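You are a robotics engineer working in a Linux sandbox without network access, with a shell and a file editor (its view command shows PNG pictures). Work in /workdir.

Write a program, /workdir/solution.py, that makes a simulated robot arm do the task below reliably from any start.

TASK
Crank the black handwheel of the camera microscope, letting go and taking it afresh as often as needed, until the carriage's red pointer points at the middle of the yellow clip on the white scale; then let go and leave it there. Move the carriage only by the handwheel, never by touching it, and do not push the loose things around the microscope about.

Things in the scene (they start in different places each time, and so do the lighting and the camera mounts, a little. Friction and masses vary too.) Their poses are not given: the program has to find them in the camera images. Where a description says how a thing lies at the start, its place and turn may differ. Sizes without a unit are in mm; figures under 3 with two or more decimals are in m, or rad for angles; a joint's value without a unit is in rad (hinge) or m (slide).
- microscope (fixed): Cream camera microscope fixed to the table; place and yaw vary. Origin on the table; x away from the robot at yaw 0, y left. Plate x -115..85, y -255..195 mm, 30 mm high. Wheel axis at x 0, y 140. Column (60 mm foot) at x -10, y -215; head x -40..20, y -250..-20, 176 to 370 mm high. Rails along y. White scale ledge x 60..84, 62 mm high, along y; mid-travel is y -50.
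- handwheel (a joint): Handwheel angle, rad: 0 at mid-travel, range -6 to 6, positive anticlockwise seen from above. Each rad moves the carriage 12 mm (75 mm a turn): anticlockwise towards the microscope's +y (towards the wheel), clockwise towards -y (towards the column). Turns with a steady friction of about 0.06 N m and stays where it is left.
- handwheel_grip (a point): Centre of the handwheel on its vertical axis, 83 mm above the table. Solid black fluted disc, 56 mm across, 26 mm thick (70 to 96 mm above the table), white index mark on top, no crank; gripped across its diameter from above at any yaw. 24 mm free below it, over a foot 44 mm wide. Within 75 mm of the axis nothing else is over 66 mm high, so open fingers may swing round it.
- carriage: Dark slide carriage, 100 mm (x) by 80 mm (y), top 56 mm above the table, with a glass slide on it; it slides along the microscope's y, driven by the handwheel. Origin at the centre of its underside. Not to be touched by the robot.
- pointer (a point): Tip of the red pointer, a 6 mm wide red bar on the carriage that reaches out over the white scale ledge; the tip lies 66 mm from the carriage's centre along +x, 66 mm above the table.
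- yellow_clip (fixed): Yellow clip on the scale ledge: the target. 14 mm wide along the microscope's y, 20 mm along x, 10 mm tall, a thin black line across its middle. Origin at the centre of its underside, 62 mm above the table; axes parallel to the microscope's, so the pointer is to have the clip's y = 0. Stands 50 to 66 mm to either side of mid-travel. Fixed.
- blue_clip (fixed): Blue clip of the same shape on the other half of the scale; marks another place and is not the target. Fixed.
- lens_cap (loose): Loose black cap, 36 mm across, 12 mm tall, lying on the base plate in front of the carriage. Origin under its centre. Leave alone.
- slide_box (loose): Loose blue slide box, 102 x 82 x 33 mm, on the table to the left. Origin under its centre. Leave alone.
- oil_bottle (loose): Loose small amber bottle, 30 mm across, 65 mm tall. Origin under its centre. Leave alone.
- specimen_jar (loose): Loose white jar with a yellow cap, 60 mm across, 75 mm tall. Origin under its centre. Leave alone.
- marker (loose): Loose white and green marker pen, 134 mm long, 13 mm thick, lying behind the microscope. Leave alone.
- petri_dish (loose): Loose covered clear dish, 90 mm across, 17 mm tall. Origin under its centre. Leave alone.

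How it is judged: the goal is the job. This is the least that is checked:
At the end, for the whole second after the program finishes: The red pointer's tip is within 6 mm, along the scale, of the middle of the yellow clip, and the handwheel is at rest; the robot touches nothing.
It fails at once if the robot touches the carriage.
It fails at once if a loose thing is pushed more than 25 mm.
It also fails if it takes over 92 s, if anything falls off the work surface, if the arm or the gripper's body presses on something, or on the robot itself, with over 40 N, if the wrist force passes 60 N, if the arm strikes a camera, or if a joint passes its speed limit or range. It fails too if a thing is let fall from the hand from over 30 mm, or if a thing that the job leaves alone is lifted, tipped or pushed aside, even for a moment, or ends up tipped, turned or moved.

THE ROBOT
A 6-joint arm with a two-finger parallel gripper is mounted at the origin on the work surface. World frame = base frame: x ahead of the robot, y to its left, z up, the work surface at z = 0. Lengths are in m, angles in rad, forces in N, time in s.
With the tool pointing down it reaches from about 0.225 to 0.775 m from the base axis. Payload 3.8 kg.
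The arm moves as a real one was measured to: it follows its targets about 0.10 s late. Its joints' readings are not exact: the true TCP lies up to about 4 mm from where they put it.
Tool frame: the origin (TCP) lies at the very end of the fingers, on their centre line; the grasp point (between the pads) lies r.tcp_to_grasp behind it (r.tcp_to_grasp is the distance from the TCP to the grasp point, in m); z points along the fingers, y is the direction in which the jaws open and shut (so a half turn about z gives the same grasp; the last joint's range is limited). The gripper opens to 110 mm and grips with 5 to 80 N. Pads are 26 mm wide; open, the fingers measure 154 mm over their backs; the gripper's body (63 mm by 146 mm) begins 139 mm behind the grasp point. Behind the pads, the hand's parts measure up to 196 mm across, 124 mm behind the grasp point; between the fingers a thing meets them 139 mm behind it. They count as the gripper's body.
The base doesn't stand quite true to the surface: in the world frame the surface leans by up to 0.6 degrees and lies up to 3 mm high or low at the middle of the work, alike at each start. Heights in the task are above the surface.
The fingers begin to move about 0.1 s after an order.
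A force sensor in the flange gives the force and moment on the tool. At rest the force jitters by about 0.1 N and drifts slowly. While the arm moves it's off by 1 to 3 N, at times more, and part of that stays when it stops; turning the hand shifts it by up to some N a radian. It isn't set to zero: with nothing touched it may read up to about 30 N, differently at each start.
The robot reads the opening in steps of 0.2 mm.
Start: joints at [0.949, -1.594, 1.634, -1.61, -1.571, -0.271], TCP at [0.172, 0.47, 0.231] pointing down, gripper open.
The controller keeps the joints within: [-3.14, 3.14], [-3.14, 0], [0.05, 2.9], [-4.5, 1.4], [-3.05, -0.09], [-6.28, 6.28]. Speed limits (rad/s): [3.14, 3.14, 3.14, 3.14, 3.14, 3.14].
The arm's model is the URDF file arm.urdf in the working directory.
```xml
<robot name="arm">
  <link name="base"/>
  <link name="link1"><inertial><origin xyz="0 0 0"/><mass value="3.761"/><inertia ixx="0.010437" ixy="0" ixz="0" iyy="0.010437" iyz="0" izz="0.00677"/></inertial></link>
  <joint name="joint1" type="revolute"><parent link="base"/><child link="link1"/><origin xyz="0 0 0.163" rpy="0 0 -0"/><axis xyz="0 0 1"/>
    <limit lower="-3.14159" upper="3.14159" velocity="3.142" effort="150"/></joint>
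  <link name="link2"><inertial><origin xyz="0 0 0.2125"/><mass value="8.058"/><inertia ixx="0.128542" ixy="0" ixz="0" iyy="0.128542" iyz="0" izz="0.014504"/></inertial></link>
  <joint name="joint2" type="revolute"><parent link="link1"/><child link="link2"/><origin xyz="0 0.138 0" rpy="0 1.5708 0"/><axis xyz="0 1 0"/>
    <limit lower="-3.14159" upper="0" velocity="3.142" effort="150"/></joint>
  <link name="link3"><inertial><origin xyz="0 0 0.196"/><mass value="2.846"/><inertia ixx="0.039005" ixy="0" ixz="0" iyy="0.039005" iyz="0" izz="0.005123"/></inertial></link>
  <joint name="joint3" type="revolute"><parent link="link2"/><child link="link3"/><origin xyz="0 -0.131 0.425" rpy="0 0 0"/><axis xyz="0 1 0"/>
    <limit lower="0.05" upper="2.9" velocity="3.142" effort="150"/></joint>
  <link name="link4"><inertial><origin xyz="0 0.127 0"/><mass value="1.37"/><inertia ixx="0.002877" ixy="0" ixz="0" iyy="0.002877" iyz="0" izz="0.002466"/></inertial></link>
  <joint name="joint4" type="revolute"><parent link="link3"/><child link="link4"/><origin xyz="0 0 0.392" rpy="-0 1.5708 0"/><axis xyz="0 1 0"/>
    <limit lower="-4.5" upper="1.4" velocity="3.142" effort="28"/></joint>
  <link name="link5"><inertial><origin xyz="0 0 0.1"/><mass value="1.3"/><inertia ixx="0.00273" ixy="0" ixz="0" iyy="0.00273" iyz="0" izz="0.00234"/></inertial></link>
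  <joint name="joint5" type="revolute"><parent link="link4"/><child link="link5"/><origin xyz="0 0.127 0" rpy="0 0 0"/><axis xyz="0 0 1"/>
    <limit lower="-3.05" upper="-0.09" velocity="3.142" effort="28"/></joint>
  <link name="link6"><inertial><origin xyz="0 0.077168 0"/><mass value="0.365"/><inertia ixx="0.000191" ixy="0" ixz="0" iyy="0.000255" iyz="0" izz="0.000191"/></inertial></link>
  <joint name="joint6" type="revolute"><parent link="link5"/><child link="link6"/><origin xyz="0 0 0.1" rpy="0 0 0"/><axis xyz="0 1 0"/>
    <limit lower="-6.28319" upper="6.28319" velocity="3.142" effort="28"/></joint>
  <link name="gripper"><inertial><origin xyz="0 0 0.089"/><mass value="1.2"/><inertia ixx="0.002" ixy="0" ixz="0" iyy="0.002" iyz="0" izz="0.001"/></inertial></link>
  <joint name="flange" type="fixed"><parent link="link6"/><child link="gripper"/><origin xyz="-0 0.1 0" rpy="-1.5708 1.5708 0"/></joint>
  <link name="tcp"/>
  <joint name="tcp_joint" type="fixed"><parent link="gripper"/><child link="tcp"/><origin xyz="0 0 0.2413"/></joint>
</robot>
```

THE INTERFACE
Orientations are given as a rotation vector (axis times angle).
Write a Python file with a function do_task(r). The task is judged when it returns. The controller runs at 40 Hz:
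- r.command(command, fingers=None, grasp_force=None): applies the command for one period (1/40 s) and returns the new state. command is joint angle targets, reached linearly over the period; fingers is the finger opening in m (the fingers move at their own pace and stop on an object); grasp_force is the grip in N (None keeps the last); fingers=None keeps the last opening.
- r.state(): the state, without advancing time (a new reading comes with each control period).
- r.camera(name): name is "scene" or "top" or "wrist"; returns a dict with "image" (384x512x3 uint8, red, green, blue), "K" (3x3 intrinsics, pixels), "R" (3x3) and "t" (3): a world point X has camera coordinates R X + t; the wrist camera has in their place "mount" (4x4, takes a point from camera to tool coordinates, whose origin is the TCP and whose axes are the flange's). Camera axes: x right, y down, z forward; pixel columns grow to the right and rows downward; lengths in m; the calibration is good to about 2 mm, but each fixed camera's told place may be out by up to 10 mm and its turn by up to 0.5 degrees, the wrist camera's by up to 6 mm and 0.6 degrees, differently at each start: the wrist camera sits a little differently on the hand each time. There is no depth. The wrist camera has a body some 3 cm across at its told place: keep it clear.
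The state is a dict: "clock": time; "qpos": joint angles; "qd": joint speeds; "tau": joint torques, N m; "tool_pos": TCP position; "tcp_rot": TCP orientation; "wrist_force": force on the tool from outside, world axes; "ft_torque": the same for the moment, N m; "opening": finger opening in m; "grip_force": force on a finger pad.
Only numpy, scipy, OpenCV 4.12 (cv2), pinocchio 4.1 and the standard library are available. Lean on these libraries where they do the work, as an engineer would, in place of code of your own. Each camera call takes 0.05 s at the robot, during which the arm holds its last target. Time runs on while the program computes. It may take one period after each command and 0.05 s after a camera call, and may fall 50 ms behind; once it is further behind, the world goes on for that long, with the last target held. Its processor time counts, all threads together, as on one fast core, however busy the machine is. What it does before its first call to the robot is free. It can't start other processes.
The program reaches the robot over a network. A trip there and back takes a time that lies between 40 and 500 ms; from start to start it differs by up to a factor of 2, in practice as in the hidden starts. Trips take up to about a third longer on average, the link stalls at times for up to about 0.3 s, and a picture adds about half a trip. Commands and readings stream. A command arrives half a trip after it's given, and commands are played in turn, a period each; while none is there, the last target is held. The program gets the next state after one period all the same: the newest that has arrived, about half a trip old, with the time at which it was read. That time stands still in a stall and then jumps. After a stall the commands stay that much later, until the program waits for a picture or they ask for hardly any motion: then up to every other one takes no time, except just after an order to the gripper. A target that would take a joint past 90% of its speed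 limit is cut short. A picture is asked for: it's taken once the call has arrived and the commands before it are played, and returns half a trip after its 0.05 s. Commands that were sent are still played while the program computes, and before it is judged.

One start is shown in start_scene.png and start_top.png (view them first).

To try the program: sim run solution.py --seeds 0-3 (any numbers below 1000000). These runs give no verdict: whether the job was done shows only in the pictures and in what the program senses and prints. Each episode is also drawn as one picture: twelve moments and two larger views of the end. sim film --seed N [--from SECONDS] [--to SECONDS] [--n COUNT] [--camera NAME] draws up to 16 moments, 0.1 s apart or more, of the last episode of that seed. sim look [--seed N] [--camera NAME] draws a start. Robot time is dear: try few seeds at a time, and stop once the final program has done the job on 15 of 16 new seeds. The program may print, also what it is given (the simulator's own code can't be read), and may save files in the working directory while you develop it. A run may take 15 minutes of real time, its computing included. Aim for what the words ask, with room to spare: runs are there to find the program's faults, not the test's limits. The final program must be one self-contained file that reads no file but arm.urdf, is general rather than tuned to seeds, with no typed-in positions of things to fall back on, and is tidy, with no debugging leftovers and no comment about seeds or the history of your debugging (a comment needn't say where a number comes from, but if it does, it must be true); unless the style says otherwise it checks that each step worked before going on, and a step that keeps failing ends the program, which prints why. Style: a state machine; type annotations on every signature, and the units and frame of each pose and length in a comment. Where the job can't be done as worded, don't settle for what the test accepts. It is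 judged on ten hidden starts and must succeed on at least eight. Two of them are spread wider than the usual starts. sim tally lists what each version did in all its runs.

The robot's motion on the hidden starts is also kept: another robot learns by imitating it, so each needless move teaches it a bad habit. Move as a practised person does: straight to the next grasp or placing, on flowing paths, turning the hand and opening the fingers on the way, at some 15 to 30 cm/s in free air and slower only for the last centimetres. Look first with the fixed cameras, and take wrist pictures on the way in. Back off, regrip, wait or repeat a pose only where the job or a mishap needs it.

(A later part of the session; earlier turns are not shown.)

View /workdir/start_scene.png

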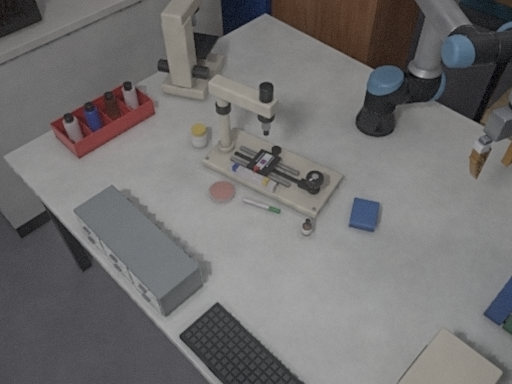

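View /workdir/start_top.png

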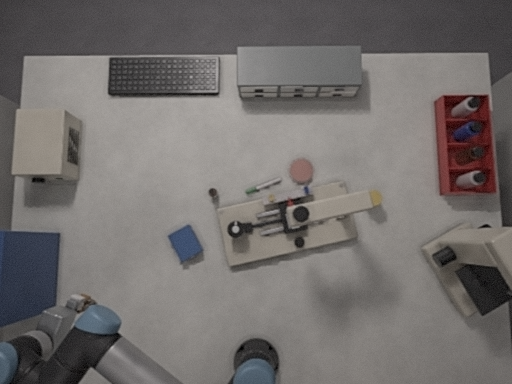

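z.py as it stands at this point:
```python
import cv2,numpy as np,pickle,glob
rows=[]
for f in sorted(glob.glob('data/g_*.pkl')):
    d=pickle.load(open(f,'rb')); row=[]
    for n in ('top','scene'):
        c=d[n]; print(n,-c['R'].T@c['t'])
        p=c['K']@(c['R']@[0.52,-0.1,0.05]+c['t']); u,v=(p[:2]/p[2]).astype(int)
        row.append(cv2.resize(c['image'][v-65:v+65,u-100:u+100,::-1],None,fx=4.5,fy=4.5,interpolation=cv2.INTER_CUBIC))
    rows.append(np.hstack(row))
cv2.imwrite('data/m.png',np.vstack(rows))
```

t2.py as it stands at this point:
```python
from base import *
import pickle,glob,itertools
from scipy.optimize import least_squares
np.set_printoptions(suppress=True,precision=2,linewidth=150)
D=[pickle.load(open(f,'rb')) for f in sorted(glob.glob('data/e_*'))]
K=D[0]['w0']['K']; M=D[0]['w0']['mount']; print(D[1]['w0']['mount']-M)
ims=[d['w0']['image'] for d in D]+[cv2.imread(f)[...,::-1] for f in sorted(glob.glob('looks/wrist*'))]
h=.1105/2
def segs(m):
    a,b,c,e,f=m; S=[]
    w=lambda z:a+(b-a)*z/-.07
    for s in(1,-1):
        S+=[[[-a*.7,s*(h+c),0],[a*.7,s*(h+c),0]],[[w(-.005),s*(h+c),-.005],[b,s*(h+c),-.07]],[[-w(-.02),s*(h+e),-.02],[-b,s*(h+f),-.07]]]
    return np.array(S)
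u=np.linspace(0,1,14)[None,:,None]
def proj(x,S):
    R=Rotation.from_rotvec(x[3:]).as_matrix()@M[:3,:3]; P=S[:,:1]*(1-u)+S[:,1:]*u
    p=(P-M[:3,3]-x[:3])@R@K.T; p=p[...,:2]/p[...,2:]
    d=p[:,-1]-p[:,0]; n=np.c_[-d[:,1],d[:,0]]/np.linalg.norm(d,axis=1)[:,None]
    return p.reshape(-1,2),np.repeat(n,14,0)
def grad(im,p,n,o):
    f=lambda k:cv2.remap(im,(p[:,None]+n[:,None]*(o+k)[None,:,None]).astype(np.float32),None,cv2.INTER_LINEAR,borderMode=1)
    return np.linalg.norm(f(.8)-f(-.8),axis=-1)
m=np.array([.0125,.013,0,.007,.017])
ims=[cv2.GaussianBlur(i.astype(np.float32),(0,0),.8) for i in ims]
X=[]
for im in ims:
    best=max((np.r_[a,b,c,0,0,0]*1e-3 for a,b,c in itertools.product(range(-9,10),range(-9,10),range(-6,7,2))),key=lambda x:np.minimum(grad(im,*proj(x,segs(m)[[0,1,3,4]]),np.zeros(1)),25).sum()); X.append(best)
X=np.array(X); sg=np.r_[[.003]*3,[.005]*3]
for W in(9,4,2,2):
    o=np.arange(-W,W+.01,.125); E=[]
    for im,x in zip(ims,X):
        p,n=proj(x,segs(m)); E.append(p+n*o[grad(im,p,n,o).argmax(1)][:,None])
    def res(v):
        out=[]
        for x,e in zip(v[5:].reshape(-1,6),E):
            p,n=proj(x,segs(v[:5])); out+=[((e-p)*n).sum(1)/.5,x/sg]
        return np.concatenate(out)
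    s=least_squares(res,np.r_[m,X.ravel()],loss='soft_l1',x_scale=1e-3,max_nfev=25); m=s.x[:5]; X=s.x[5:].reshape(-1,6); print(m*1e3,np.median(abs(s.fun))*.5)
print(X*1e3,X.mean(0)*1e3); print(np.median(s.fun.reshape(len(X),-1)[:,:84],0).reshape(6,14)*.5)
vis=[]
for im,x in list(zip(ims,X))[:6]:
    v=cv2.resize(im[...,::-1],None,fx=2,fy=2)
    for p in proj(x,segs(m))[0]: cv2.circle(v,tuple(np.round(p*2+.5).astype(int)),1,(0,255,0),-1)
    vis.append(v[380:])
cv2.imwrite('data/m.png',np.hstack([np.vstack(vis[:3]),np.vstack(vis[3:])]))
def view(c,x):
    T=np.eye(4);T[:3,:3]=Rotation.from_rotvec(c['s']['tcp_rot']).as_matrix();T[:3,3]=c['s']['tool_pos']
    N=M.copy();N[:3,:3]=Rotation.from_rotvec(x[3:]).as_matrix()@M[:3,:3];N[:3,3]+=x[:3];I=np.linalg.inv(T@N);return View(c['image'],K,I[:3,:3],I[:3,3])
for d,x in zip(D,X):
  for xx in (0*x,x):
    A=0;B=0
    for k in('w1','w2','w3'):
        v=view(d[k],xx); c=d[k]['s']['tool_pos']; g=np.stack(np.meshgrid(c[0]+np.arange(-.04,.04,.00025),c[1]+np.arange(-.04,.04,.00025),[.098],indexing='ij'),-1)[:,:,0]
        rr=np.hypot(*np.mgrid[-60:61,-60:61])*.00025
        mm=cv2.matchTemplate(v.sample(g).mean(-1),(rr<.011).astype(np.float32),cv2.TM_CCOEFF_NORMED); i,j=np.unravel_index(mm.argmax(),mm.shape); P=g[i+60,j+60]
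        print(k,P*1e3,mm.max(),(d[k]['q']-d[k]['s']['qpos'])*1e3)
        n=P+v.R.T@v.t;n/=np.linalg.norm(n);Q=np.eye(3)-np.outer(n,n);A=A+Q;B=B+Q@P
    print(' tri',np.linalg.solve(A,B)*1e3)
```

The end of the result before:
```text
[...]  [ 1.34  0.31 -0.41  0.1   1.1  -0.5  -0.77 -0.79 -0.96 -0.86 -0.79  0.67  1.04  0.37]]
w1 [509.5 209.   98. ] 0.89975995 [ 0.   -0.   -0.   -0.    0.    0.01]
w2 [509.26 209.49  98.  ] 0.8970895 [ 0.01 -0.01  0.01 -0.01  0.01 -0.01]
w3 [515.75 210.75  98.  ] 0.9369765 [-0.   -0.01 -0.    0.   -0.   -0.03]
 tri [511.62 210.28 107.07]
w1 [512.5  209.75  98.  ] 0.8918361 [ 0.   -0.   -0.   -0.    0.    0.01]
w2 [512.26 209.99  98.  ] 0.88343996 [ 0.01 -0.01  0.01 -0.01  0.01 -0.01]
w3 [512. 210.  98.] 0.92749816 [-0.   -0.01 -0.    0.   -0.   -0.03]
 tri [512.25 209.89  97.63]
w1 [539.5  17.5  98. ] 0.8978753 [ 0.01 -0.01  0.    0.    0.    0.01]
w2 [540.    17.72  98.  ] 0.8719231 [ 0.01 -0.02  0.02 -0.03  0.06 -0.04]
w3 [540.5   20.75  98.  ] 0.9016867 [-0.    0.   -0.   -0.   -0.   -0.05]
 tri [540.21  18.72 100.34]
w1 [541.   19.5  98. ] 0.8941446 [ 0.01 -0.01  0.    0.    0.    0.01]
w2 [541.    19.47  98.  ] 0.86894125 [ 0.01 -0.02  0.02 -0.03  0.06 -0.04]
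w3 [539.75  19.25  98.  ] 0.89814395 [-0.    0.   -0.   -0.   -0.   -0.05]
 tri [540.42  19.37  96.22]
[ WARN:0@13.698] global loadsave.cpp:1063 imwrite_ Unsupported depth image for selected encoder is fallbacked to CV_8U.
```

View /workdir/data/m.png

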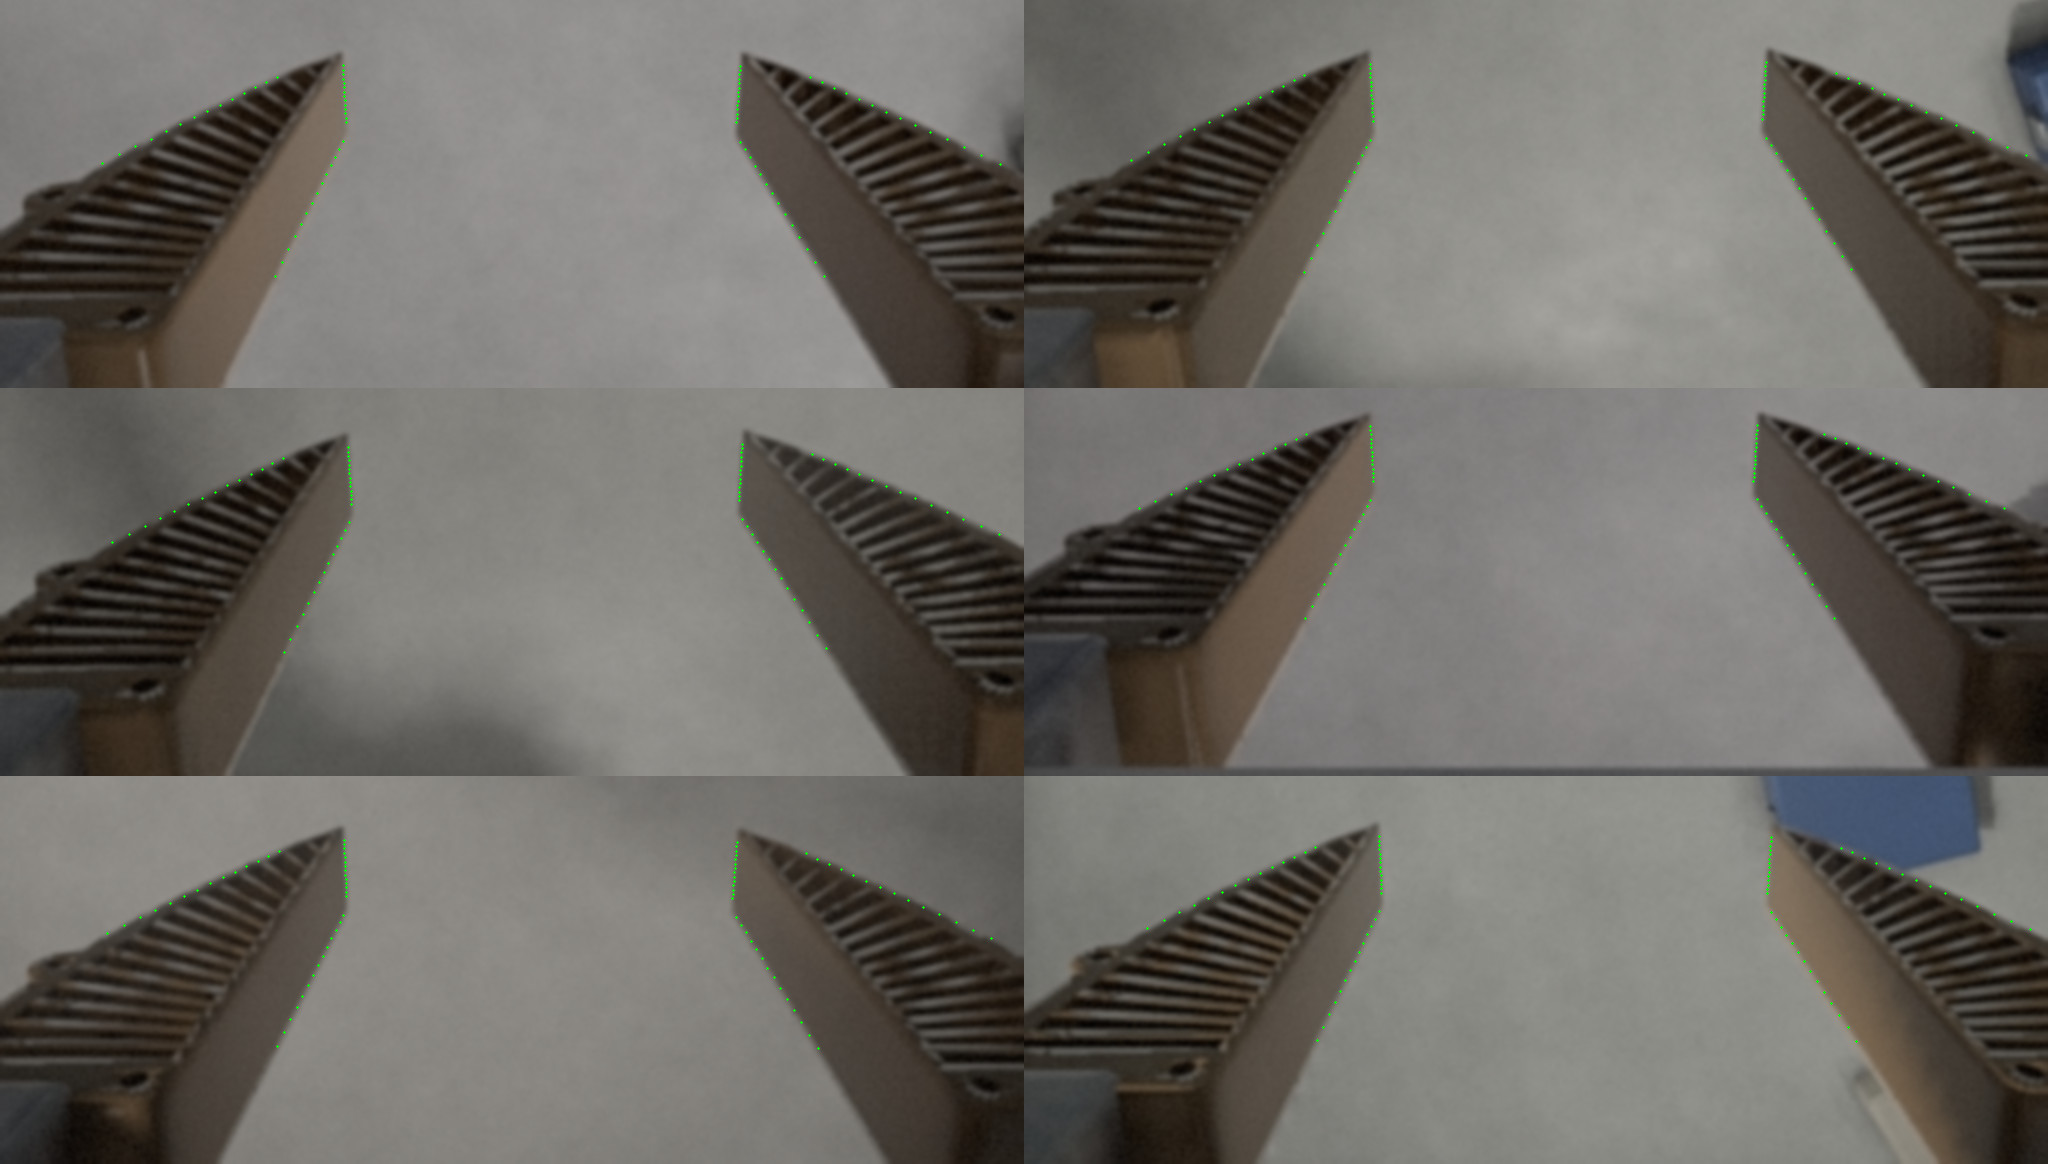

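```bash
cd /workdir; cat > solution.py <<'E'
"""Crank the microscope's handwheel until the red pointer stands at the yellow clip.

The fixed cameras find the microscope. One wrist picture on the way in gives the wheel's axis
and the pointer's distance from the clip. The hand takes the wheel from above, turns it in one
sweep of the last joint, checks the turn on the wheel's index mark, lets go and withdraws.

Units are m, rad, s and N. Frames:
  world  the robot's base frame, z up.
  tool   origin at the TCP, z along the fingers, y across the jaws.
  scope  the microscope's axes, with the origin on the table under the wheel's axis.
"""
import itertools
from dataclasses import dataclass
from enum import Enum, auto
from typing import Any, Callable, Optional

import cv2
import numpy as np
import pinocchio as pin
from scipy import ndimage
from scipy.optimize import least_squares
from scipy.spatial.transform import Rotation

Array = np.ndarray

# The microscope: m, scope frame.
WHEEL_RADIUS = 0.028
HUB_RADIUS = 0.011               # bright disc in the middle of the wheel's top
HUB_Z = 0.097
INDEX_RADII = (0.014, 0.023)     # white mark on the wheel; it points along +x at mid-travel
SCREW_SPAN = (-0.125, -0.050)    # y of the bare stretch of the dark lead screw
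SCREW_FLANK_X = 0.017            # bright plate on either side of the screw
SCREW_Z = 0.038
MID_TRAVEL_Y = -0.190
POINTER_SPAN = (0.053, 0.063)    # x of the pointer's narrow bar
POINTER_Z = 0.066
POINTER_BODY = (0.045, 0.063)    # x and z of the middle of the whole red piece
CLIP_X = 0.077
CLIP_Z = 0.067
CLIP_TOP_Z = 0.072
CLIP_HALF_WIDTH = 0.007
CLIP_OFFSETS = (0.044, 0.072)    # believable distances of a clip from mid-travel
TRAVEL_PER_RAD = 0.012           # along +y, per rad anticlockwise

# Silhouette edges of the +y finger: m, tool frame, y counted from half the opening.
FINGER_EDGES = np.array([
    [[-0.0085, -0.0002, 0.0], [0.0085, -0.0002, 0.0]],        # tip
    [[0.0121, -0.0002, -0.005], [0.0123, -0.0002, -0.070]],   # pad, away from the camera
    [[-0.0121, 0.0122, -0.020], [-0.0123, 0.0317, -0.070]],   # back, towards the camera
])

# Motion.
PERIOD = 1 / 40                  # s
LOOK_Z = 0.200                   # m, scope frame: TCP height for the wrist picture
LOOK_TILT = -0.29                # rad about scope x: brings the whole scale into view
GRIP_Z = 0.077                   # m, scope frame: TCP height on the wheel
CLEAR_Z = 0.140                  # m, scope frame: TCP height clear of the wheel
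FULL_OPENING = 0.110             # m, between the pads
READY_OPENING = 0.078            # m, between the pads
GRIP_FORCE = 25.0                # N
TRAVEL_SPEED = 0.28              # m/s
DESCENT_SPEED = 0.18             # m/s
TURN_SPEED = 1.8                 # rad/s
RAMP_TIME = 0.5                  # s
LAST_JOINT_RANGE = 6.2           # rad, either way
TURN_RESERVE = 0.3               # rad of that range kept for a correction

# Checks.
BUMP_FORCE = 15.0                # N, on the way down
BIND_FORCE = 35.0                # N, while turning
TURN_TOLERANCE = 0.0015          # m along the scale, by the index mark
READ_TOLERANCE = 0.003           # m along the scale, by the wrist camera
SCENE_TOLERANCE = 0.006          # m along the scale, by the coarser scene camera
MAX_TRIES = 4                    # visits to any one state


class StepFailed(Exception):
    """A step did not have the effect it should."""


# ---------------------------------------------------------------------------- geometry

def grid(xs: Array, ys: Array, z: float) -> Array:
    """Level grid of points [x, y, 3]; m, in the frame of the arguments."""
    return np.stack(np.meshgrid(xs, ys, [z], indexing="ij"), axis=-1)[:, :, 0]


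def nearest_turn(angle: float, near: float) -> float:
    """The angle plus the whole turns that bring it closest to `near`; rad."""
    return near + (angle - near + np.pi) % (2 * np.pi) - np.pi


@dataclass(frozen=True)
class Scope:
    """Pose of the scope frame."""
    origin: Array  # m, world
    yaw: float     # rad about world z

    def to_world(self, points: Any) -> Array:
        """Points [..., 3] from the scope frame to the world frame; m."""
        return np.asarray(points) @ pin.rpy.rpyToMatrix(0.0, 0.0, self.yaw).T + self.origin


@dataclass(frozen=True)
class View:
    """A picture and the pose of the camera that took it."""
    image: Array       # float32 red, green, blue
    intrinsics: Array  # pixels
    rotation: Array    # camera axes in the view's frame (world, unless said otherwise)
    centre: Array      # m, camera position in the view's frame

    def project(self, points: Array) -> Array:
        """Pixels of points [..., 3] (m, the view's frame)."""
        rays = (points - self.centre) @ (self.rotation @ self.intrinsics.T)
        return rays[..., :2] / rays[..., 2:]

    def colours(self, pixels: Array) -> Array:
        """Interpolated colours at pixels [rows, columns, 2]."""
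        return cv2.remap(self.image, pixels.astype(np.float32), None, cv2.INTER_LINEAR,
                         borderMode=cv2.BORDER_REPLICATE)

    def sample(self, points: Array) -> Array:
        """Colours seen at points [rows, columns, 3] (m, the view's frame)."""
        return self.colours(self.project(points))


# ---------------------------------------------------------------------------- vision

def brightness(rgb: Array) -> Array:
    return np.log(rgb.mean(axis=-1) + 10)


def redness(rgb: Array) -> Array:
    return rgb[..., 0] - rgb[..., 1:].max(axis=-1)


def yellowness(rgb: Array) -> Array:
    return rgb[..., :2].min(axis=-1) - rgb[..., 2]


def blueness(rgb: Array) -> Array:
    return rgb[..., 2] - rgb[..., :2].mean(axis=-1)


def calibrate_mount(shot: dict, opening: float) -> Array:
    """Fit the wrist camera's mount (4x4, camera to tool, m) to the open fingers' outline."""
    image = cv2.GaussianBlur(shot["image"].astype(np.float32), (0, 0), 0.8)
    told = shot["mount"]
    finger = FINGER_EDGES + [0.0, opening / 2, 0.0]
    edges = np.concatenate([finger, finger * [1, -1, 1]])
    outline = np.linspace(edges[:, 0], edges[:, 1], 14, axis=1)  # m, tool frame
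    spread = np.repeat([0.003, 0.005], 3)                        # m and rad: usual mount error

    def tool_view(error: Array) -> View:
        return View(image, shot["K"], pin.exp3(error[3:]) @ told[:3, :3], told[:3, 3] + error[:3])

    def pixels(error: Array) -> Array:
        return tool_view(error).project(outline).reshape(-1, 2)

    view = tool_view(np.zeros(6))
    along = np.gradient(view.project(outline), axis=1).reshape(-1, 2)
    normals = along[:, ::-1] * [-1, 1] / np.linalg.norm(along, axis=1, keepdims=True)

    def contrast(at: Array) -> Array:
        step = view.colours(at + 0.8 * normals) - view.colours(at - 0.8 * normals)
        return np.linalg.norm(step, axis=-1)

    def misses(error: Array, seen: Array) -> Array:
        return ((seen - pixels(error)) * normals).sum(axis=1)

    def residuals(error: Array, seen: Array) -> Array:
        return np.r_[misses(error, seen) / 0.5, error / spread]

    across = range(-10, 11)
    shifts = 0.001 * np.array(list(itertools.product(across, across, range(-6, 7, 2))))  # m, tool
    trials = view.project(outline.reshape(-1, 3) - shifts[:, None])
    error = np.r_[shifts[np.minimum(contrast(trials), 25).sum(axis=1).argmax()], np.zeros(3)]
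    for reach in (4, 2):  # pixels
        trials = pixels(error) + np.arange(-reach, reach, 0.125)[:, None, None] * normals
        seen = trials[contrast(trials).argmax(axis=0), np.arange(len(normals))]
        error = least_squares(residuals, error, args=(seen,), loss="soft_l1", x_scale=spread).x
    if np.median(np.abs(misses(error, seen))) > 0.6 or np.abs(error / spread).max() > 4:
        raise StepFailed("the fingers' outline is not where it should be in the wrist picture")
    fitted = tool_view(error)
    return pin.SE3(fitted.rotation, fitted.centre).homogeneous


def wheel_likeness(view: View, points: Array, step: float) -> tuple[Array, Array]:
    """Match of the whole wheel, and of its hub alone, on a grid (m, world) of pitch `step`."""
    flat = brightness(view.sample(points))
    matches = []
    for extent in (WHEEL_RADIUS + 0.010, HUB_RADIUS + 0.008):  # m
        half = round(extent / step)
        radius = np.hypot(*np.mgrid[-half:half + 1, -half:half + 1]) * step
        bright = ((radius < HUB_RADIUS) | (radius > WHEEL_RADIUS)).astype(np.float32)
        template = cv2.GaussianBlur(bright, (0, 0), 1.2)
        matches.append(np.pad(cv2.matchTemplate(flat, template, cv2.TM_CCOEFF_NORMED), half))
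    return matches[0], matches[1]


def screw_contrast(view: View, hub: Array, yaws: Array) -> Array:
    """For each yaw (rad, world), how clearly the lead screw runs from the hub (m, world)."""
    ys = np.linspace(*SCREW_SPAN, 16)
    cos, sin = np.cos(yaws)[:, None], np.sin(yaws)[:, None]
    lines = []
    for x in (-SCREW_FLANK_X, 0.0, SCREW_FLANK_X):
        line = np.broadcast_arrays(hub[0] + x * cos - ys * sin, hub[1] + x * sin + ys * cos, SCREW_Z)
        lines.append(brightness(view.sample(np.stack(line, axis=-1))))
    return (np.minimum(lines[0], lines[2]) - lines[1]).mean(axis=1)


def scope_candidates(view: View) -> list[tuple[float, Scope]]:
    """Scored poses of the microscope in one fixed camera, searched over the arm's reach."""
    step = 0.002  # m
    points = grid(np.arange(0.18, 0.84, step), np.arange(-0.55, 0.60, step), HUB_Z)  # m, world
    match = np.minimum(*wheel_likeness(view, points, step))
    peaks = np.flatnonzero((match == ndimage.maximum_filter(match, 15)) & (match > 0.2))
    yaws = np.radians(np.arange(-90.0, 91.0))
    candidates = []
    for peak in peaks[np.argsort(-match.flat[peaks])[:12]]:
        hub = points.reshape(-1, 3)[peak]
        screw = ndimage.gaussian_filter1d(screw_contrast(view, hub, yaws), 1.0)
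        scope = Scope(hub * [1, 1, 0], float(yaws[screw.argmax()]))
        candidates.append((float(match.flat[peak] + min(screw.max(), 0.7)), scope))
    return candidates


def find_scope(top: View, scene: View) -> Scope:
    """Rough pose of the microscope: the best that one camera shows, or that both agree on."""
    from_top, from_scene = scope_candidates(top), scope_candidates(scene)
    candidates = from_top + from_scene
    for (score_a, a), (score_b, b) in itertools.product(from_top, from_scene):
        if np.linalg.norm(a.origin - b.origin) < 0.045 and abs(a.yaw - b.yaw) < 0.2:
            both = Scope(0.6 * a.origin + 0.4 * b.origin, 0.6 * a.yaw + 0.4 * b.yaw)
            candidates.append((score_a + score_b, both))
    scores = [score for score, _ in candidates]
    if max(scores, default=0.0) < 0.85:
        raise StepFailed("the fixed cameras do not show the handwheel")
    return candidates[int(np.argmax(scores))][1]


def find_axis(view: View, scope: Scope) -> Scope:
    """The scope frame shifted onto the wheel's hub as a wrist picture shows it."""
    for reach, step in ((0.090, 0.001), (0.042, 0.0003)):  # m
        offsets = np.arange(-reach, reach, step)
        points = scope.to_world(grid(offsets, offsets, HUB_Z))
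        wheel, hub = wheel_likeness(view, points, step)
        hub[wheel < 0.3] = 0.0
        if hub.max() < 0.55:
            raise StepFailed("the wrist camera does not show the handwheel")
        scope = Scope(points.reshape(-1, 3)[hub.argmax()] - [0.0, 0.0, HUB_Z], scope.yaw)
    return scope


def index_angle(view: View, scope: Scope) -> float:
    """Direction of the wheel's index mark: rad about scope z, but for whole turns."""
    angles = np.radians(np.arange(360.0))
    spokes = np.outer(np.exp(1j * angles), np.linspace(*INDEX_RADII, 10))
    points = np.stack(np.broadcast_arrays(spokes.real, spokes.imag, HUB_Z), axis=-1)  # m, scope
    ring = brightness(view.sample(scope.to_world(points))).mean(axis=1)
    mark = (ndimage.gaussian_filter1d(ring, 6, mode="wrap")
            - ndimage.gaussian_filter1d(ring, 25, mode="wrap"))
    if mark.max() < 0.1:
        raise StepFailed("the wheel's index mark is not visible")
    return float(angles[mark.argmax()])


def find_patch(view: View, points: Array, tint: Callable[[Array], Array], name: str) -> Array:
    """Centre (m, world) of the most strongly tinted patch on a 1 mm grid (m, world)."""
    strength = cv2.GaussianBlur(tint(view.sample(points)), (0, 0), 1.5)
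    strength -= np.median(strength)
    if strength.max() < 10:
        raise StepFailed(f"the {name} is not visible")
    weights = strength - strength.max() / 2
    labels, _ = ndimage.label(weights > 0)
    patch = labels == labels.flat[strength.argmax()]
    return np.average(points[patch], axis=0, weights=weights[patch])


def along_scale(scope: Scope, point: Array) -> float:
    """Scope y (m) of a point (m, world)."""
    return float((point - scope.origin) @ [-np.sin(scope.yaw), np.cos(scope.yaw), 0.0])


def clip_middle(view: View, scope: Scope, rough_y: float) -> float:
    """Scope y (m) of the yellow clip's middle, from the edge of its top that faces the column.

    The camera looks from the wheel's side, so no side face shows at that edge.
    """
    ys = rough_y - np.arange(0.0, 0.020, 0.0002)
    points = grid(CLIP_X + np.linspace(-0.005, 0.005, 11), ys, CLIP_TOP_Z)
    profile = yellowness(view.sample(scope.to_world(points))).mean(axis=0)
    yellow = profile > (profile.max() + profile.min()) / 2
    return float(ys[yellow].min()) + CLIP_HALF_WIDTH


@dataclass(frozen=True)
class Reading:
    """What a wrist picture of the wheel and the scale tells."""
    scope: Scope
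    wheel_angle: float  # rad about scope z, 0 at mid-travel
    pointer_y: float    # m, scope frame
    clip_y: float       # m, scope frame


def measure(view: View, scope: Scope) -> Reading:
    """Read the wheel and the scale, taking the height of the given scope frame as true."""
    scope = find_axis(view, scope)
    ys = MID_TRAVEL_Y + np.arange(-0.090, 0.090, 0.001)
    ledge = scope.to_world(grid(CLIP_X + np.arange(-0.035, 0.035, 0.001), ys, CLIP_Z))
    yellow = find_patch(view, ledge, yellowness, "yellow clip")
    blue = find_patch(view, ledge, blueness, "blue clip")
    span = (yellow - blue) * np.sign(along_scale(scope, yellow) - along_scale(scope, blue))
    if not CLIP_OFFSETS[0] < np.linalg.norm(span) / 2 < CLIP_OFFSETS[1]:
        raise StepFailed("the clips do not lie as far apart as they should")
    scope = Scope(scope.origin, float(np.arctan2(-span[0], span[1])))
    track = scope.to_world(grid(np.arange(*POINTER_SPAN, 0.001), ys, POINTER_Z))
    pointer_y = along_scale(scope, find_patch(view, track, redness, "red pointer"))
    angle = nearest_turn(index_angle(view, scope), (pointer_y - MID_TRAVEL_Y) / TRAVEL_PER_RAD)
    return Reading(scope, angle, pointer_y, clip_middle(view, scope, along_scale(scope, yellow)))


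def read_scale(view: View, scope: Scope) -> Reading:
    """Read the wheel and the scale, and find the microscope's height as well.

    The index mark tells the pointer's true distance from the wheel, which fixes the depth.
    """
    first = measure(view, scope)
    stretch = (MID_TRAVEL_Y + TRAVEL_PER_RAD * first.wheel_angle) / first.pointer_y - 1
    sight = first.scope.to_world([0.0, 0.0, POINTER_Z]) - view.centre  # m, world
    origin = first.scope.origin + stretch * sight                      # m, world
    if abs(origin[2]) > 0.012:
        raise StepFailed("the pointer and the wheel's index mark disagree")
    reading = measure(view, Scope(origin, first.scope.yaw))
    if not CLIP_OFFSETS[0] < abs(reading.clip_y - MID_TRAVEL_Y) < CLIP_OFFSETS[1]:
        raise StepFailed("the yellow clip is not at a believable place on the scale")
    return reading


def gap_in_scene(view: View, reading: Reading) -> float:
    """The clip's lead over the pointer (m, scope y) as the scene camera shows it."""
    scope = reading.scope
    wide, narrow = np.arange(-0.040, 0.040, 0.001), np.arange(-0.022, 0.022, 0.001)  # m
    window = scope.to_world(grid(CLIP_X + wide, reading.clip_y + wide, CLIP_Z))
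    clip = find_patch(view, window, yellowness, "yellow clip")
    at_clip = Scope(clip - [0.0, 0.0, CLIP_Z], scope.yaw)
    window = at_clip.to_world(grid(POINTER_BODY[0] - CLIP_X + narrow, wide, POINTER_BODY[1]))
    return -along_scale(at_clip, find_patch(view, window, redness, "red pointer"))


# ---------------------------------------------------------------------------- motion

def hand_pose(position: Array, yaw: float, tilt: float = 0.0) -> Array:
    """Hand pose [x, y, z, tilt x, tilt y, yaw]: TCP in m, angles in rad, all in the world frame.

    At yaw 0 the fingers point down with the wrist camera on the +x side. The yaw counts whole
    turns. The tilt is about the level axis that points along the yaw.
    """
    return np.r_[position, tilt * np.cos(yaw), tilt * np.sin(yaw), yaw]


def progress(cruise_time: float) -> Array:
    """Share of a move done after each period; at full speed it would take `cruise_time` s."""
    ramp = min(RAMP_TIME, max(0.2, 1.5 * np.sqrt(cruise_time * RAMP_TIME)))
    total = max(cruise_time, ramp) + ramp
    times = np.arange(PERIOD / 2, total, PERIOD)
    speeds = np.sin(np.pi / 2 * np.minimum(np.minimum(times, total - times) / ramp, 1)) ** 2
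    return np.cumsum(speeds) / speeds.sum()


class Arm:
    """Smooth moves of the hand, the gripper, and pictures with their camera's pose."""

    def __init__(self, robot: Any) -> None:
        self.model = pin.buildModelFromUrdf("arm.urdf")
        self.data = self.model.createData()
        self.tcp = self.model.getFrameId("tcp")
        self.robot = robot
        state = robot.state()
        tool_x = Rotation.from_rotvec(state["tcp_rot"]).apply([1.0, 0.0, 0.0])
        self.joints = np.array(state["qpos"])  # rad, last target
        self.pose = hand_pose(state["tool_pos"], np.arctan2(-tool_x[1], -tool_x[0]))

    def solve(self, pose: Array) -> Array:
        """Joint angles (rad) for a hand pose (m and rad, world), near the last target."""
        rotation = Rotation.from_rotvec([*pose[3:5], 0.0]) * Rotation.from_euler("ZY", [pose[5], np.pi])
        goal = pin.SE3(rotation.as_matrix(), pose[:3].copy())
        joints = self.joints.copy()
        for _ in range(30):
            pin.framesForwardKinematics(self.model, self.data, joints)
            error = pin.log6(self.data.oMf[self.tcp].actInv(goal)).vector
            within = (joints > self.model.lowerPositionLimit) & (joints < self.model.upperPositionLimit)
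            if np.linalg.norm(error) < 1e-6 and within.all():
                return joints
            jacobian = pin.computeFrameJacobian(self.model, self.data, joints, self.tcp)
            joints += np.clip(np.linalg.solve(jacobian, error), -0.3, 0.3)
        raise StepFailed(f"the arm cannot reach {np.round(pose[:3], 3)}")

    def step(self, pose: Array, opening: Optional[float] = None) -> dict:
        """Command a hand pose (m and rad, world) and an opening (m) for one period."""
        self.joints, self.pose = self.solve(pose), pose
        return self.robot.command(self.joints, fingers=opening, grasp_force=GRIP_FORCE)

    def move(self, goal: Array, speed: float, opening: Optional[float] = None,
             force_limit: float = np.inf, aligned_at: Optional[float] = None) -> None:
        """Move to a hand pose (m and rad, world) at up to `speed` m/s.

        The move stops if the wrist force changes by `force_limit` N. With `aligned_at`, all but
        the height has arrived at that share of the way, and the rest is straight up or down.
        """
        start, change = self.pose, goal - self.pose
        haste = 1.0 if aligned_at is None else np.pi / 2 / aligned_at
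        cruise_time = max(np.linalg.norm(change[:3]) / speed,
                          np.linalg.norm(change[3:]) * haste / TURN_SPEED)
        rest_force = self.robot.state()["wrist_force"]  # N, world
        for share in progress(cruise_time):
            shares = np.full(6, share)
            if aligned_at is not None:
                shares[[0, 1, 3, 4, 5]] = np.sin(min(share * haste, np.pi / 2))
            state = self.step(start + shares * change, opening)
            load = np.linalg.norm(state["wrist_force"] - rest_force)
            if load > force_limit:
                raise StepFailed(f"the hand met a force of {load:.0f} N")

    def set_fingers(self, opening: float, arrived: Callable[[dict], bool]) -> dict:
        """Order an opening (m) and hold the arm until the robot's state satisfies `arrived`."""
        for _ in range(round(3.0 / PERIOD)):
            state = self.step(self.pose, opening)
            if arrived(state):
                return state
        raise StepFailed(f"the fingers stopped {1000 * state['opening']:.0f} mm apart")

    def fixed_view(self, name: str) -> View:
        shot = self.robot.camera(name)
        return View(shot["image"].astype(np.float32), shot["K"], shot["R"].T, -shot["R"].T @ shot["t"])

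    def wrist_view(self, mount: Array) -> View:
        """Wrist picture once the arm has caught up; `mount` is 4x4, camera to tool, m."""
        for _ in range(6):
            self.step(self.pose)
        shot = self.robot.camera("wrist")
        pin.framesForwardKinematics(self.model, self.data, self.joints)
        camera = self.data.oMf[self.tcp].homogeneous @ mount  # camera to world, m
        return View(shot["image"].astype(np.float32), shot["K"], camera[:3, :3], camera[:3, 3])


def is_gripping(state: dict) -> bool:
    return state["grip_force"] > 0.6 * GRIP_FORCE


def is_clear_of_wheel(state: dict) -> bool:
    return state["opening"] > 2 * WHEEL_RADIUS + 0.008


# ---------------------------------------------------------------------------- state machine

class State(Enum):
    SURVEY = auto()
    APPROACH = auto()
    DESCEND = auto()
    GRIP = auto()
    TURN = auto()
    CHECK_TURN = auto()
    WITHDRAW = auto()
    CONFIRM = auto()
    BACK_OFF = auto()
    DONE = auto()


class Task:
    """One method per state; each returns the next state or raises StepFailed."""

    mount: Array      # 4x4, wrist camera to tool, m
    scope: Scope      # best known pose of the microscope
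    reading: Reading  # last reading of the scale
    to_turn: float    # rad about scope z that the wheel has still to turn

    def __init__(self, robot: Any) -> None:
        self.arm = Arm(robot)
        self.robot = robot

    def over_wheel(self, height: float) -> Array:
        """Point (m, world) on the wheel's axis at a height (m, scope frame)."""
        return self.scope.to_world([0.0, 0.0, height])

    def survey(self) -> State:
        """Find the microscope with the fixed cameras and calibrate the wrist camera."""
        self.scope = find_scope(self.arm.fixed_view("top"), self.arm.fixed_view("scene"))
        self.mount = calibrate_mount(self.robot.camera("wrist"), self.robot.state()["opening"])
        return State.APPROACH

    def approach(self) -> State:
        """Go over the wheel and read the scale with the wrist camera."""
        goal = hand_pose(self.over_wheel(LOOK_Z), self.scope.yaw, LOOK_TILT)
        self.arm.move(goal, TRAVEL_SPEED, FULL_OPENING)
        view = self.arm.wrist_view(self.mount)
        self.scope = find_axis(view, self.scope)  # aims the next look, should the reading fail
        self.reading = read_scale(view, self.scope)
        self.scope = self.reading.scope
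        gap = self.reading.clip_y - self.reading.pointer_y  # m, scope y
        self.to_turn = gap / TRAVEL_PER_RAD
        print(f"The yellow clip is {1000 * gap:+.1f} mm from the pointer.")
        return State.DONE if abs(gap) < READ_TOLERANCE else State.DESCEND

    def descend(self) -> State:
        """Lower the fingers round the wheel, wound back just enough for a single sweep."""
        goal = hand_pose(self.over_wheel(GRIP_Z), self.arm.pose[5])
        last_joint = self.arm.solve(goal)[5] - self.to_turn  # rad, after the sweep
        room = LAST_JOINT_RANGE - TURN_RESERVE
        goal[5] += last_joint - np.clip(last_joint, -room, room)
        self.arm.move(goal, DESCENT_SPEED, READY_OPENING, BUMP_FORCE, aligned_at=0.8)
        return State.GRIP

    def grip(self) -> State:
        """Close on the wheel and check its width."""
        width = self.arm.set_fingers(0.0, is_gripping)["opening"]  # m
        if abs(width - 2 * WHEEL_RADIUS) > 0.006:
            raise StepFailed(f"the fingers hold something {1000 * width:.0f} mm wide")
        return State.TURN

    def turn(self) -> State:
        """Turn the hand about the wheel's axis."""
        if abs(self.arm.joints[5] - self.to_turn) > LAST_JOINT_RANGE:
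            raise StepFailed("the rest of the turn needs a fresh grip")
        goal = hand_pose(self.arm.pose[:3], self.arm.pose[5] + self.to_turn)
        self.arm.move(goal, DESCENT_SPEED, force_limit=BIND_FORCE)
        return State.CHECK_TURN

    def check_turn(self) -> State:
        """Before letting go, see by the index mark whether the wheel kept up with the hand."""
        view = self.arm.wrist_view(self.mount)
        reading = self.reading
        wanted = reading.wheel_angle + (reading.clip_y - reading.pointer_y) / TRAVEL_PER_RAD
        self.to_turn = wanted - nearest_turn(index_angle(view, find_axis(view, self.scope)), wanted)
        gap = self.to_turn * TRAVEL_PER_RAD  # m, scope y
        print(f"By the index mark {1000 * gap:+.1f} mm remain.")
        if abs(self.to_turn) > np.pi / 2:
            raise StepFailed("the wheel slipped in the fingers")
        return State.WITHDRAW if abs(gap) < TURN_TOLERANCE else State.TURN

    def let_go(self) -> None:
        """Open the fingers and lift them clear of the wheel, if they are down at it."""
        goal = self.arm.pose.copy()
        goal[2] = self.over_wheel(CLEAR_Z)[2]
        if goal[2] > self.arm.pose[2] + 0.001:
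            self.arm.set_fingers(READY_OPENING, is_clear_of_wheel)
            self.arm.move(goal, TRAVEL_SPEED)

    def withdraw(self) -> State:
        """Leave the wheel where it is."""
        self.let_go()
        return State.CONFIRM

    def confirm(self) -> State:
        """See with the scene camera that the pointer stands at the clip."""
        gap = gap_in_scene(self.arm.fixed_view("scene"), self.reading)  # m, scope y
        print(f"By the scene camera {1000 * gap:+.1f} mm remain.")
        if abs(gap) > SCENE_TOLERANCE:
            raise StepFailed("the pointer does not stand at the clip")
        return State.DONE

    def back_off(self) -> State:
        """After a mishap at the wheel, get clear of it and read the scale afresh."""
        self.let_go()
        return State.APPROACH

    def run(self) -> None:
        steps = {  # state: (its action, the state that follows a failure)
            State.SURVEY: (self.survey, State.SURVEY),
            State.APPROACH: (self.approach, State.APPROACH),
            State.DESCEND: (self.descend, State.BACK_OFF),
            State.GRIP: (self.grip, State.BACK_OFF),
            State.TURN: (self.turn, State.BACK_OFF),
            State.CHECK_TURN: (self.check_turn, State.BACK_OFF),
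            State.WITHDRAW: (self.withdraw, State.WITHDRAW),
            State.CONFIRM: (self.confirm, State.APPROACH),
            State.BACK_OFF: (self.back_off, State.BACK_OFF),
        }
        visits = dict.fromkeys(steps, 0)
        state, reason = State.SURVEY, "the pointer does not settle at the clip"
        while state is not State.DONE:
            visits[state] += 1
            if visits[state] > MAX_TRIES:
                print(f"Giving up after {MAX_TRIES} tries at {state.name}: {reason}.")
                if state in (State.GRIP, State.TURN, State.CHECK_TURN):
                    self.let_go()
                return
            action, on_failure = steps[state]
            try:
                state = action()
            except StepFailed as failure:
                print(f"{state.name} failed: {failure}.")
                state, reason = on_failure, str(failure)
        print("Done: the pointer stands at the yellow clip.")


def do_task(r: Any) -> None:
    cv2.setNumThreads(1)
    Task(r).run()
E
cat > t3.py <<'E'
from solution import *
import pickle,glob,time
np.set_printoptions(suppress=True,precision=4,linewidth=150); cv2.setNumThreads(1)
def fv(c): return View(c["image"].astype(np.float32), c["K"], c["R"].T, -c["R"].T @ c["t"])
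for f in sorted(glob.glob('data/[eg]_*')):
    d=pickle.load(open(f,'rb'))
    for n in('top','scene'): print(n,sorted(scope_candidates(fv(d[n])),key=lambda x:-x[0])[:2])
    t=time.time(); sc=find_scope(fv(d['top']),fv(d['scene'])); print(time.time()-t)
    if 'w0' not in d: continue
    t=time.time(); M=calibrate_mount(d['w0'],.1105); print(time.time()-t,(M-d['w0']['mount'])[:3,3])
    c=d['w1'];T=pin.SE3(pin.exp3(c['s']['tcp_rot']),c['s']['tool_pos']).homogeneous@M
    v=View(c['image'].astype(np.float32),c['K'],T[:3,:3],T[:3,3]); t=time.time(); r=read_scale(v,sc); print(r,time.time()-t)
    ys=r.clip_y+np.arange(-.004,.004,.0002); pr=v.sample(r.scope.to_world(grid(CLIP_X+np.linspace(-.005,.005,11),ys,.0722))).mean((0,2)); print('line',ys[pr.argmin()]-r.clip_y)
    im=v.sample(r.scope.to_world(grid(np.arange(.1,-.04,-.00025),np.arange(.04,-.3,-.00025),.067))); im[::40,::4]=255; im[::4,::40]=255; cv2.imwrite('data/m.png',im[...,::-1].astype(np.uint8))
for f in sorted(glob.glob('looks/wrist*')):
    c=dict(d['wrist'],image=cv2.imread(f)[...,::-1]); M=calibrate_mount(c,.1105); print((M-c['mount'])[:3,3]*1e3,pin.log3(M[:3,:3]@c['mount'][:3,:3].T)*1e3)
E
python3 t3.py
```

View /workdir/data/m.png

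```text
top [(1.4282708168029785, Scope(origin=array([0.494, 0.208, 0.   ]), yaw=0.0)), (0.6584661602973938, Scope(origin=array([0.394, 0.236, 0.   ]), yaw=1.5707963267948966))]
scene [(1.147021770477295, Scope(origin=array([0.522, 0.218, 0.   ]), yaw=0.017453292519943295)), (0.7528163194656372, Scope(origin=array([0.542, 0.01 , 0.   ]), yaw=-0.24434609527920614))]
0.05522346496582031
0.03774309158325195 [-0.0023 -0.0003  0.0032]
Reading(scope=Scope(origin=array([ 0.5116,  0.2086, -0.005 ]), yaw=0.007168185110770312), wheel_angle=0.05235987755983018, pointer_y=-0.18940609620264268, clip_y=-0.1260714010163344) 0.035016775131225586
line -0.00040000000000001146
top [(1.4499115943908691, Scope(origin=array([0.544, 0.006, 0.   ]), yaw=0.06981317007977318)), (0.6283678412437439, Scope(origin=array([ 0.642, -0.036,  0.   ]), yaw=0.10471975511965978))]
scene [(1.113724946975708, Scope(origin=array([ 0.584, -0.078,  0.   ]), yaw=0.17453292519943295)), (0.9507023692131042, Scope(origin=array([ 0.614, -0.106,  0.   ]), yaw=-1.2217304763960306))]
0.04571390151977539
0.02466893196105957 [-0.0006 -0.0001  0.0005]
Reading(scope=Scope(origin=array([ 0.5393,  0.0181, -0.0066]), yaw=0.0929334631777833), wheel_angle=-0.05235987755983018, pointer_y=-0.1905816798170637, clip_y=-0.13772660637501183) 0.031667470932006836
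line -0.00020000000000000573
top [(1.3157914876937866, Scope(origin=array([0.538, 0.086, 0.   ]), yaw=-0.29670597283903605)), (0.6384824514389038, Scope(origin=array([ 0.512, -0.046,  0.   ]), yaw=-1.5009831567151235))]
scene [(1.0520367622375488, Scope(origin=array([0.52 , 0.086, 0.   ]), yaw=-0.3141592653589793)), (1.0259826183319092, Scope(origin=array([ 0.47 , -0.112,  0.   ]), yaw=-0.4188790204786391))]
0.04690122604370117
top [(1.3675274848937988, Scope(origin=array([0.56 , 0.222, 0.   ]), yaw=0.2792526803190927)), (0.8584464192390442, Scope(origin=array([0.562, 0.116, 0.   ]), yaw=0.12217304763960307))]
scene [(1.1479439735412598, Scope(origin=array([0.58 , 0.214, 0.   ]), yaw=0.29670597283903605)), (0.8484203815460205, Scope(origin=array([0.636, 0.102, 0.   ]), yaw=0.4014257279586958))]
0.043540000915527344
top [(1.2764952182769775, Scope(origin=array([0.568, 0.15 , 0.   ]), yaw=-0.24434609527920614)), (0.5446101427078247, Scope(origin=array([0.546, 0.024, 0.   ]), yaw=1.3439035240356338))]
scene [(1.092320203781128, Scope(origin=array([0.562, 0.164, 0.   ]), yaw=-0.22689280275926285)), (0.9440016746520996, Scope(origin=array([ 0.39 , -0.122,  0.   ]), yaw=-0.5061454830783556))]
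0.045290470123291016
[-2.4266  0.7403  0.5855] [ 0.1098 -2.3728 -5.5952]
[-0.9401  0.7773  2.1327] [-0.107  -4.4277  5.4309]
[ 3.5746 -1.1605 -4.7183] [-4.7855 -1.338   3.2503]
[-0.5566  3.1895 -0.3579] [-0.9162 -6.7585 -1.0624]
[-1.4453 -1.4349  1.2612] [-3.6929 -2.6511  0.4683]
[2.3077 5.1069 1.2172] [-0.3713 -2.2741  7.6929]
[0.6639 0.8028 2.1687] [1.2788 1.9188 2.26  ]
[ 1.0566  3.779  -1.7304] [10.6066  0.7474  4.8132]
[-2.4129  0.1542 -3.5543] [-0.8529 -4.4482 -5.3925]
[3.0019 3.59   1.113 ] [-12.4614  -3.0119  -0.2189]
[-2.5657 -0.2921  3.338 ] [-3.1229  1.0322  1.3772]
[-0.6393 -0.17    0.5927] [-3.6169 -1.2103 11.8959]
[2.1693 3.512  1.5117] [-0.9467 -2.0188  3.1164]
[5.0936 0.7649 0.8317] [-6.2463  4.5175 -3.5144]
[-0.6656  2.3965 -3.0253] [ 5.3802 -0.6868 -6.7284]
[ 3.5324  1.1128 -5.6808] [ 3.6209  1.2133 -4.0149]
[ 6.521  -1.6869 -0.8704] [ 2.013  -2.0074 -6.2461]
[ 3.2542 -0.8008 -4.9218] [-8.0246  0.2485  0.5731]
[ 2.9253 -0.9591 -2.3144] [ 0.3114 -9.0807 -4.6662]
[-3.4391  3.373   2.3938] [ 1.9342 -9.8495 -8.3977]
```

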